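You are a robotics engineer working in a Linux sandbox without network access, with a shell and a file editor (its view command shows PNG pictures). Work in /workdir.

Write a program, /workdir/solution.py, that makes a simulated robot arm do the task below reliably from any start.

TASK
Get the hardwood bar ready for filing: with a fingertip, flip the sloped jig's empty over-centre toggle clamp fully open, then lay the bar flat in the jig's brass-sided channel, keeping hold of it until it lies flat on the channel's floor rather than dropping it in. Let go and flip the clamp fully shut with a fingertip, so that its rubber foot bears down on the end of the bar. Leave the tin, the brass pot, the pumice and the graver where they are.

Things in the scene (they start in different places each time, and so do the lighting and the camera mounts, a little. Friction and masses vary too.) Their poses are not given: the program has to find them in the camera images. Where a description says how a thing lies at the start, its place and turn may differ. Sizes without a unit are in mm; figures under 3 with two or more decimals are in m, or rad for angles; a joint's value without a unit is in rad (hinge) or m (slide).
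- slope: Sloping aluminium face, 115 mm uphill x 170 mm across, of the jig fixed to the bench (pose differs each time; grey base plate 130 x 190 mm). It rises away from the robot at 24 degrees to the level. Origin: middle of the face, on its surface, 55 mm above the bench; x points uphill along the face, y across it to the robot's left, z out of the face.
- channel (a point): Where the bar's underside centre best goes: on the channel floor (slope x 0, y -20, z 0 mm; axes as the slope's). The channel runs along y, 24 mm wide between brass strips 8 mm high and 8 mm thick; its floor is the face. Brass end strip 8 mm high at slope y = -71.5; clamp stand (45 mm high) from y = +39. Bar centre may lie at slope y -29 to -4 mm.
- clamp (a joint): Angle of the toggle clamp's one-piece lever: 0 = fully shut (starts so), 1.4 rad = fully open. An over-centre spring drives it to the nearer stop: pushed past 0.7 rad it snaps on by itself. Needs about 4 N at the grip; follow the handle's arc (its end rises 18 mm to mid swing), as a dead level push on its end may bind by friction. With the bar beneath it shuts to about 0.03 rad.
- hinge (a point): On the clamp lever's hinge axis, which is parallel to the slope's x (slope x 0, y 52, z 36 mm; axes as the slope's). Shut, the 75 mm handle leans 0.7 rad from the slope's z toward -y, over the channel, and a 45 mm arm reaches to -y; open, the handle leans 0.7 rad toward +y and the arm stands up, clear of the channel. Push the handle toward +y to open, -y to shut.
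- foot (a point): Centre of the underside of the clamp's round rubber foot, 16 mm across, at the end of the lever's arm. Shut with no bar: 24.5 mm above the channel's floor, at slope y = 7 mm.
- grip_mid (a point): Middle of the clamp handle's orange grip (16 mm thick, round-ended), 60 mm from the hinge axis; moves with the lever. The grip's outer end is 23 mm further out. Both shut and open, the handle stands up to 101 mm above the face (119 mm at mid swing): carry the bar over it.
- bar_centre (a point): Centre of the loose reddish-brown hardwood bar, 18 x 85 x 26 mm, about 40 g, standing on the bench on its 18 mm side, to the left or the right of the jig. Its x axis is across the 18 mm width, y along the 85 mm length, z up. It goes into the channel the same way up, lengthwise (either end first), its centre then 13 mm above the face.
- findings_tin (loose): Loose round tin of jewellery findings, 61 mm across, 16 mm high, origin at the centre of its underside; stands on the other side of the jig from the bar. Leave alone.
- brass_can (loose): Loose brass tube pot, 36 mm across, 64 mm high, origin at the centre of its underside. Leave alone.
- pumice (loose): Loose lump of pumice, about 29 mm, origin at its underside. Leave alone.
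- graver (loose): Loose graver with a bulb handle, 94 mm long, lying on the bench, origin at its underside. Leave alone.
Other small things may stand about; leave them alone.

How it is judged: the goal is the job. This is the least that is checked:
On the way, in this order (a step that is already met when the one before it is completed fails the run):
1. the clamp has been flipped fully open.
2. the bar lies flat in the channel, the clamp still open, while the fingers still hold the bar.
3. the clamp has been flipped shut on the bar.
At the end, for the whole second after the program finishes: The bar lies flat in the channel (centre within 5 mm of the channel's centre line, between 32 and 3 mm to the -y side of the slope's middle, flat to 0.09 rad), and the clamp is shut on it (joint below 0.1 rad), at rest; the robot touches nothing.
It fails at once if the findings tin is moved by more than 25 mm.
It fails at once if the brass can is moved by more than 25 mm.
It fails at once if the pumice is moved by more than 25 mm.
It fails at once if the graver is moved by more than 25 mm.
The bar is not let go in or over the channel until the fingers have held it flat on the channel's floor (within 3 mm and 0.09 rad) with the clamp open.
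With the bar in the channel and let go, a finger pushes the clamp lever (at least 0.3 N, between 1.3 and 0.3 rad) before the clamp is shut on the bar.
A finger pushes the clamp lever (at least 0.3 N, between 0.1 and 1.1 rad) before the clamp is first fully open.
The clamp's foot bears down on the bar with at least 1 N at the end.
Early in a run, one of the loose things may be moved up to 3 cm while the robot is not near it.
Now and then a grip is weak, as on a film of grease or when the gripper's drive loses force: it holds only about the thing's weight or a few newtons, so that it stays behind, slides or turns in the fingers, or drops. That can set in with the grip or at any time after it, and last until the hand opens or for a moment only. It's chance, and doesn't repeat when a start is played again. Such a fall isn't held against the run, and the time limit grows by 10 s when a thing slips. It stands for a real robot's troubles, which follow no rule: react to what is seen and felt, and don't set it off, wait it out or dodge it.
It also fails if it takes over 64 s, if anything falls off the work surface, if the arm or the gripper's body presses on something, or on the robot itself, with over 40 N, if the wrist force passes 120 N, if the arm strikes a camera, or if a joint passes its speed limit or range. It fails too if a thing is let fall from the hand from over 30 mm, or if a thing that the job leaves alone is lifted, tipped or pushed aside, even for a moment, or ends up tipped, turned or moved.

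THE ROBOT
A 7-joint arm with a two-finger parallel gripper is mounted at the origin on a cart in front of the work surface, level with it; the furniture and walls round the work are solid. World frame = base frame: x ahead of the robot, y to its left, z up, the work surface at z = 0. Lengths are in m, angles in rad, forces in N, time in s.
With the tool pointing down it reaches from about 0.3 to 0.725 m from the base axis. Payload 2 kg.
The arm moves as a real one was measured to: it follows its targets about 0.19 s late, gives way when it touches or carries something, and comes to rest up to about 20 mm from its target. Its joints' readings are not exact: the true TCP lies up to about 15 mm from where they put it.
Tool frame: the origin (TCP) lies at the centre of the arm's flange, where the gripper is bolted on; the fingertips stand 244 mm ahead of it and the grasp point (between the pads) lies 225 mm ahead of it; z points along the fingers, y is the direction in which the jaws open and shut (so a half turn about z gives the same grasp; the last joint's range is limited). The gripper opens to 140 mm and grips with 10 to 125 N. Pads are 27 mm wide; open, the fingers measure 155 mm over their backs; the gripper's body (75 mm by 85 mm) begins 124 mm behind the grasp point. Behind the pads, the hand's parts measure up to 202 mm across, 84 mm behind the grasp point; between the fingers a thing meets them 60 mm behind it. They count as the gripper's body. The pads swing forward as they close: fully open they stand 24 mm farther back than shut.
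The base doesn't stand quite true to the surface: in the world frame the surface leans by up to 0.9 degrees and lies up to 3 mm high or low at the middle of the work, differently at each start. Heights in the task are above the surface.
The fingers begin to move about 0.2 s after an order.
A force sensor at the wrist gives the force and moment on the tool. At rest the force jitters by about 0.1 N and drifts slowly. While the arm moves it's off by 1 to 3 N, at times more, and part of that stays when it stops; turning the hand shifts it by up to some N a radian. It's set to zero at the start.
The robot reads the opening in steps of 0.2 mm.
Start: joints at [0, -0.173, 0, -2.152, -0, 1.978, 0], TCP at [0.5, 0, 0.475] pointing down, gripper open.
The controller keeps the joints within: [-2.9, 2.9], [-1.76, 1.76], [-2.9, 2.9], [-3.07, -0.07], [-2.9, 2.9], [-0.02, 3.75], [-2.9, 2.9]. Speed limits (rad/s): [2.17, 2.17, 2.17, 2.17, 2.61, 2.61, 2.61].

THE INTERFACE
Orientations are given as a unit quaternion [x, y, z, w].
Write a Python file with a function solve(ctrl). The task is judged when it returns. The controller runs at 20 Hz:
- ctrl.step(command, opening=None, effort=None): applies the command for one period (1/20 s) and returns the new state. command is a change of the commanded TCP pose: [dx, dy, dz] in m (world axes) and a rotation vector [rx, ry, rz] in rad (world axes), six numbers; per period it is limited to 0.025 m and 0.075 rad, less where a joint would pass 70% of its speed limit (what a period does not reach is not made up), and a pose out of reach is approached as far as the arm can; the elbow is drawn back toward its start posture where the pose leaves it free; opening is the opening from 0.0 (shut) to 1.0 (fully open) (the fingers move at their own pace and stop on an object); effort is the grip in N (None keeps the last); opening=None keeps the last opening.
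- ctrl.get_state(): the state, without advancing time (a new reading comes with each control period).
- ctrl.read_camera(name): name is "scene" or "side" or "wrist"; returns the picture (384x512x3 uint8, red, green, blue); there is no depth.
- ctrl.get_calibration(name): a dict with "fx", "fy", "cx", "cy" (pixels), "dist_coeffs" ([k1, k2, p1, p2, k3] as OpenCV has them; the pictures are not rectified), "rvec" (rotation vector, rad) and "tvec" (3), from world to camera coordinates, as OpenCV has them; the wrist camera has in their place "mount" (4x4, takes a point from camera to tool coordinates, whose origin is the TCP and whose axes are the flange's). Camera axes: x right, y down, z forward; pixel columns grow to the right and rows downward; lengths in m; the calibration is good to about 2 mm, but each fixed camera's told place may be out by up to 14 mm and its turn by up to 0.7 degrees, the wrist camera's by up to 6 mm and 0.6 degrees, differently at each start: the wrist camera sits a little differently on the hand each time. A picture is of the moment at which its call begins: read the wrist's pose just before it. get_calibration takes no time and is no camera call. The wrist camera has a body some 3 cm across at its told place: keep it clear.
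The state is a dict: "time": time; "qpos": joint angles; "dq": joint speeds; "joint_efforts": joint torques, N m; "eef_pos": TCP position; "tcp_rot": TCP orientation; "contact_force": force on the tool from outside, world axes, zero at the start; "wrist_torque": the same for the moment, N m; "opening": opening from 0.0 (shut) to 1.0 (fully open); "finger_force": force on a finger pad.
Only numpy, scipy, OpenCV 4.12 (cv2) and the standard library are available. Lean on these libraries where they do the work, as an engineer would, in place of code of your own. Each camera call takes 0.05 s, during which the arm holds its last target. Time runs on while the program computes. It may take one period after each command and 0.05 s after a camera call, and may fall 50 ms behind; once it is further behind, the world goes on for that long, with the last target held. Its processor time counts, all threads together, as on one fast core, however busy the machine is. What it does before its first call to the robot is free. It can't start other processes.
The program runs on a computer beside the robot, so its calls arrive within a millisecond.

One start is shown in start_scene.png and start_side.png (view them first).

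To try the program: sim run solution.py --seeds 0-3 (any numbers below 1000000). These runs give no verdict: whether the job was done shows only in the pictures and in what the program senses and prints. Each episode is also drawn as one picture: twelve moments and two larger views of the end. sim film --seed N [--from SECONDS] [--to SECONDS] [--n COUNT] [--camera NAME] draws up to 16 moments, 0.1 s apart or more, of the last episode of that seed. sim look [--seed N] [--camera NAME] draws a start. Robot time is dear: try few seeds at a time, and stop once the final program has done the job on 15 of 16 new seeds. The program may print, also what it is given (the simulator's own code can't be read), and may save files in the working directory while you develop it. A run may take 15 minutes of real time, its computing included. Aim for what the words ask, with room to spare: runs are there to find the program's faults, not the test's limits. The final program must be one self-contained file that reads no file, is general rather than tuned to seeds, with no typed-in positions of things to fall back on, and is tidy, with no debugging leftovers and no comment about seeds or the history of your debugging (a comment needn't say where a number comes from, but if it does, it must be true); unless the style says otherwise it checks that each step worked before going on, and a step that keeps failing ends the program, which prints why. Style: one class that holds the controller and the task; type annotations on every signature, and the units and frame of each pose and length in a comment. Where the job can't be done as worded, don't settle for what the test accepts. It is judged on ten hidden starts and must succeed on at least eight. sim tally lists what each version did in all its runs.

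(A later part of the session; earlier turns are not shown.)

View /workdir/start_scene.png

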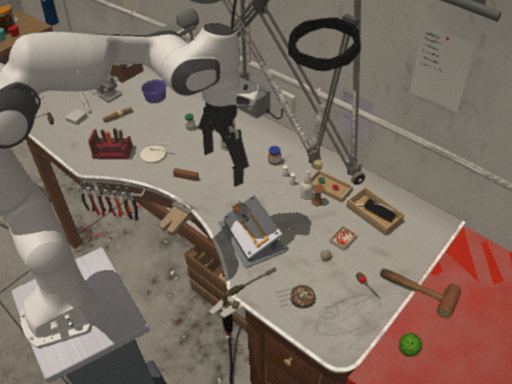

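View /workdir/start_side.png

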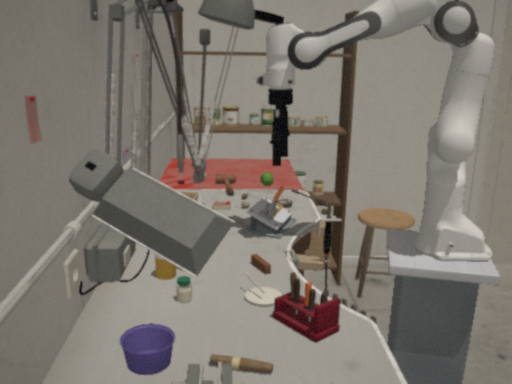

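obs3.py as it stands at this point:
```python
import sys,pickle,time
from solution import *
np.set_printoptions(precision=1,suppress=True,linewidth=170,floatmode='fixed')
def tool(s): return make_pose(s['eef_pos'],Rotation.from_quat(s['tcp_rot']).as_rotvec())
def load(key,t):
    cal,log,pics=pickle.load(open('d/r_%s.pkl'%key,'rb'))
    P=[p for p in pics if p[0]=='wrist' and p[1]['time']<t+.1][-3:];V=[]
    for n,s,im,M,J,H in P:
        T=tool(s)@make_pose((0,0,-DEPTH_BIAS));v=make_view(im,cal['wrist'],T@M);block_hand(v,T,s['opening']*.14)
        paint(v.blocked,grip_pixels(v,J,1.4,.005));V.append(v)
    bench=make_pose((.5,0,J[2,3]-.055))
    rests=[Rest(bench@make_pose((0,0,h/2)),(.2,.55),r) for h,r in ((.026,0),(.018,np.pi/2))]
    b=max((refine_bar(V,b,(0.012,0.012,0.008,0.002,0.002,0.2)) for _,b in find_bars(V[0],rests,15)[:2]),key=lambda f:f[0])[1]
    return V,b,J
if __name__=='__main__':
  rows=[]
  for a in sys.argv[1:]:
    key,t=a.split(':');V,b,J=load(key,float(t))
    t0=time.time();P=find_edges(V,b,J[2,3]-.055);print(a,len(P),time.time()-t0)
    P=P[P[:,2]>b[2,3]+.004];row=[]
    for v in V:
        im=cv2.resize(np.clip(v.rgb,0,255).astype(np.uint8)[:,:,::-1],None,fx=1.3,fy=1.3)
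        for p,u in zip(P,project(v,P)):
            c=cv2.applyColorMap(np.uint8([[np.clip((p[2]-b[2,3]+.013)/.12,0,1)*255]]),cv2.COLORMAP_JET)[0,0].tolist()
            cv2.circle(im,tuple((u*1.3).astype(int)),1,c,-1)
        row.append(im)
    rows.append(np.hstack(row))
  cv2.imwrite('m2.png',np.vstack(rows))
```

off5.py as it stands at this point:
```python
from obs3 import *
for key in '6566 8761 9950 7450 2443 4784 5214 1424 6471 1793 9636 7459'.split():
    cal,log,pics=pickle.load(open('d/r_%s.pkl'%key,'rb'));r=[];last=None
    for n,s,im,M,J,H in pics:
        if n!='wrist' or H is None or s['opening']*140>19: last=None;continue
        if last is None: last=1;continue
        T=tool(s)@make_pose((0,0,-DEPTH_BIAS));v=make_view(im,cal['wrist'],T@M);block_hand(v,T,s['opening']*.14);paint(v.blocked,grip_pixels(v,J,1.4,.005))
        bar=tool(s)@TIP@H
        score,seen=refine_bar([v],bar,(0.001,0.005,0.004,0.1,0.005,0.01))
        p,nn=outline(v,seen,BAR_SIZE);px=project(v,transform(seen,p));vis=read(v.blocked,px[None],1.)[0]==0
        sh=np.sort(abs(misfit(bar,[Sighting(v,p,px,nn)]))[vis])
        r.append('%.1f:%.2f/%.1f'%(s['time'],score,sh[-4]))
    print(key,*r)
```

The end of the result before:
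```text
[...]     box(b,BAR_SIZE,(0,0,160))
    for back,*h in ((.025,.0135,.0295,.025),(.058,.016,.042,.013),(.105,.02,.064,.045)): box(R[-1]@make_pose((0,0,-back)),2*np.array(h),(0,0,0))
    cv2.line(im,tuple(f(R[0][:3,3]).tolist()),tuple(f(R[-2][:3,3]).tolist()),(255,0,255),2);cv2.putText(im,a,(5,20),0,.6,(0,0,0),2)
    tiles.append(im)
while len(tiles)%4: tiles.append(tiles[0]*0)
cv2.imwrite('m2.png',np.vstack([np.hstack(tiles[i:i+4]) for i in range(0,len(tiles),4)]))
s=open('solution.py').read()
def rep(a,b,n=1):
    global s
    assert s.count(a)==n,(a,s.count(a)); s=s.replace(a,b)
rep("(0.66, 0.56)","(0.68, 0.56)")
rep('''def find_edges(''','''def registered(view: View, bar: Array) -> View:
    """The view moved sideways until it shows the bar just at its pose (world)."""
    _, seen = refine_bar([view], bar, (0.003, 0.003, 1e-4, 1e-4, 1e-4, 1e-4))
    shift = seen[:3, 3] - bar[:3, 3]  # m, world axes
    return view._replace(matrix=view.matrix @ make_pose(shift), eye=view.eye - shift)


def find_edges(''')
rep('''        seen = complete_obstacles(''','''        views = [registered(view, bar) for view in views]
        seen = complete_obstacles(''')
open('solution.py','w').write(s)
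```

```bash
cd /workdir; cp solution.py v24.py; cat > hz.py <<'E'
from obs3 import *
cal,log,pics=pickle.load(open('d/r_4263.pkl','rb'))
P=[p for p in pics if p[0]=='wrist']; print([round(p[1]['time'],1) for p in P])
rows=[]
for t in (10.0,12.9,16.5,18.0):
    n,s,im,M,J,H=min(P,key=lambda p:abs(p[1]['time']-t))
    T=tool(s)@make_pose((0,0,-DEPTH_BIAS));v=make_view(im,cal['wrist'],T@M);block_hand(v,T,s['opening']*.14)
    rows.append(np.vstack([np.clip(v.rgb,0,255).astype(np.uint8)[:,:,::-1],cv2.applyColorMap(np.clip(v.red/.3*255,0,255).astype(np.uint8),cv2.COLORMAP_JET),np.dstack([woodiness(v)*255]*3).astype(np.uint8)]))
cv2.imwrite('m.png',np.hstack(rows))
E
python hz.py; python off5.py
```

View /workdir/m.png

```text
[0.0, 0.1, 1.1, 6.7, 8.3, 9.2, 10.0, 12.9, 14.7, 16.5, 18.0]
6566 18.8:0.94/1.9 20.6:0.93/0.8 22.2:0.94/1.1 25.4:0.94/1.1
8761 19.0:0.91/0.4 20.9:0.92/0.7 22.6:0.92/0.5 26.0:0.93/0.3
9950 25.7:0.95/0.3 26.7:0.91/0.1 28.5:0.95/0.2 32.1:0.97/1.4
7450 24.1:0.95/0.4 27.8:0.94/0.4 29.4:0.94/0.6 32.4:0.95/0.4
2443 23.9:0.94/0.6 28.0:0.94/0.3 29.8:0.94/0.4 32.7:0.97/0.3
4784 21.7:0.92/0.2 23.0:0.94/2.9 24.8:0.93/3.1 39.2:0.94/0.3 40.5:0.96/0.6 42.3:0.92/0.2 45.7:0.94/6.4
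5214 19.0:0.96/0.2 20.6:0.93/0.2 22.4:0.93/0.2 25.3:0.93/0.6
1424 19.1:0.84/0.5 22.3:0.93/0.3 24.0:0.94/0.4 27.1:0.93/0.3
6471 21.0:0.94/0.4 22.8:0.93/0.2 24.6:0.94/0.7 27.6:0.95/0.3
1793 18.4:0.95/0.3 31.6:0.94/0.4 33.1:0.94/0.4 34.8:0.93/0.8 37.9:0.94/0.6
9636 18.6:0.95/0.2 51.2:0.94/0.2 53.7:0.93/0.4 55.4:0.94/0.3 58.3:0.93/0.2
7459 31.6:0.96/0.3
```

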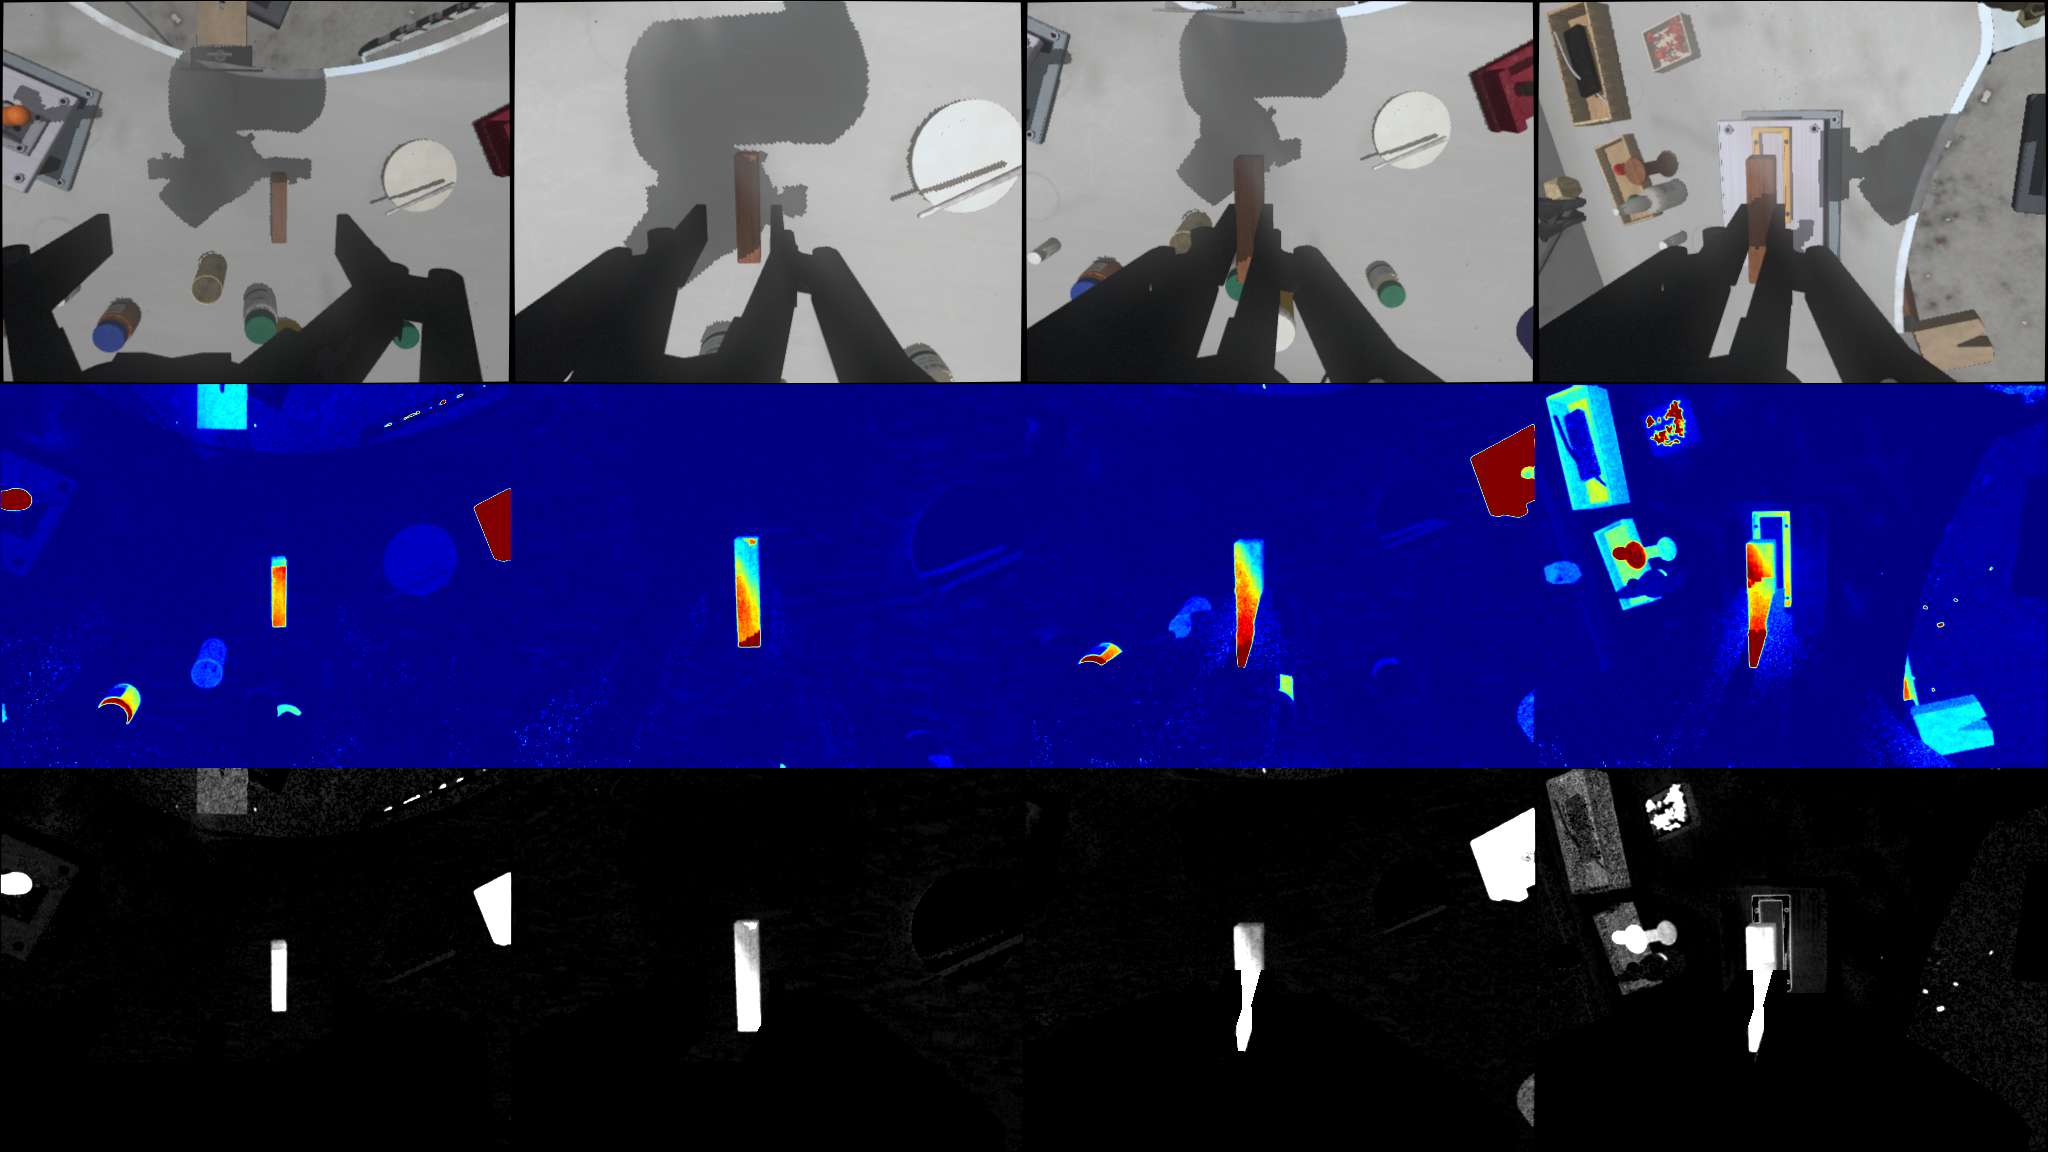

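```bash
cd /workdir; cat > hz2.py <<'E'
from obs3 import *
for key in '4263 6566 8761 9950 7450 2443 4784 5214 1424 6471 1793 9636 7459'.split():
    cal,log,pics=pickle.load(open('d/r_%s.pkl'%key,'rb'));r=[]
    for n,s,im,M,J,H in pics:
        if n!='wrist' or H is None or s['opening']*140>19: continue
        T=tool(s)@make_pose((0,0,-DEPTH_BIAS));v=make_view(im,cal['wrist'],T@M);block_hand(v,T,s['opening']*.14);paint(v.blocked,grip_pixels(v,J,1.4,.005))
        bar=tool(s)@TIP@H
        tint=np.minimum(v.red/0.16,(v.red-0.6*v.yellow)/0.08)*(1-v.blocked)
        sh=paint(np.zeros_like(tint),project(v,transform(bar,box_corners(BAR_SIZE))))
        x=tint[(sh>0)&(tint>.3)]
        r.append('%.0f:%.2f/%.2f'%(s['time'],*np.quantile(x,(.15,.5))))
    print(key,*r)
E
python hz2.py
```

```text
4263 15:0.73/1.44 16:0.59/1.20 18:0.89/1.32
6566 17:2.14/2.32 19:2.12/2.33 21:2.12/2.37 22:2.14/2.38 25:2.12/2.37
8761 17:2.06/2.26 19:2.07/2.28 21:2.10/2.34 23:2.10/2.34 26:2.09/2.34
9950 21:2.10/2.27 26:2.09/2.29 27:2.13/2.34 28:2.13/2.33 32:2.16/2.34
7450 20:2.24/2.44 24:2.21/2.43 28:2.17/2.39 29:2.16/2.39 32:2.16/2.37
2443 21:2.00/2.19 24:2.05/2.16 28:2.28/2.42 30:2.09/2.39 33:2.03/2.16
4784 19:1.83/2.03 22:1.82/2.01 23:1.86/2.00 25:1.85/1.99 37:1.84/2.03 39:1.85/2.03 41:1.85/2.03 42:1.86/2.02 46:1.89/2.04
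5214 18:2.17/2.34 19:2.17/2.33 21:2.24/2.44 22:2.24/2.44 25:2.20/2.41
1424 18:1.82/2.01 19:1.82/2.03 22:1.93/2.32 24:1.94/2.33 27:1.93/2.33
6471 19:2.11/2.35 21:1.99/2.12 23:2.08/2.34 25:2.06/2.34 28:2.09/2.35
1793 17:2.09/2.28 18:2.11/2.29 30:2.05/2.25 32:2.08/2.30 33:2.11/2.34 35:2.16/2.36 38:2.13/2.35
9636 17:1.68/2.12 19:1.63/2.10 50:1.50/1.81 51:1.62/2.10 54:1.82/2.07 55:1.78/2.09 58:1.82/2.09
7459 19:1.98/2.13 30:2.01/2.14 32:2.02/2.20
```

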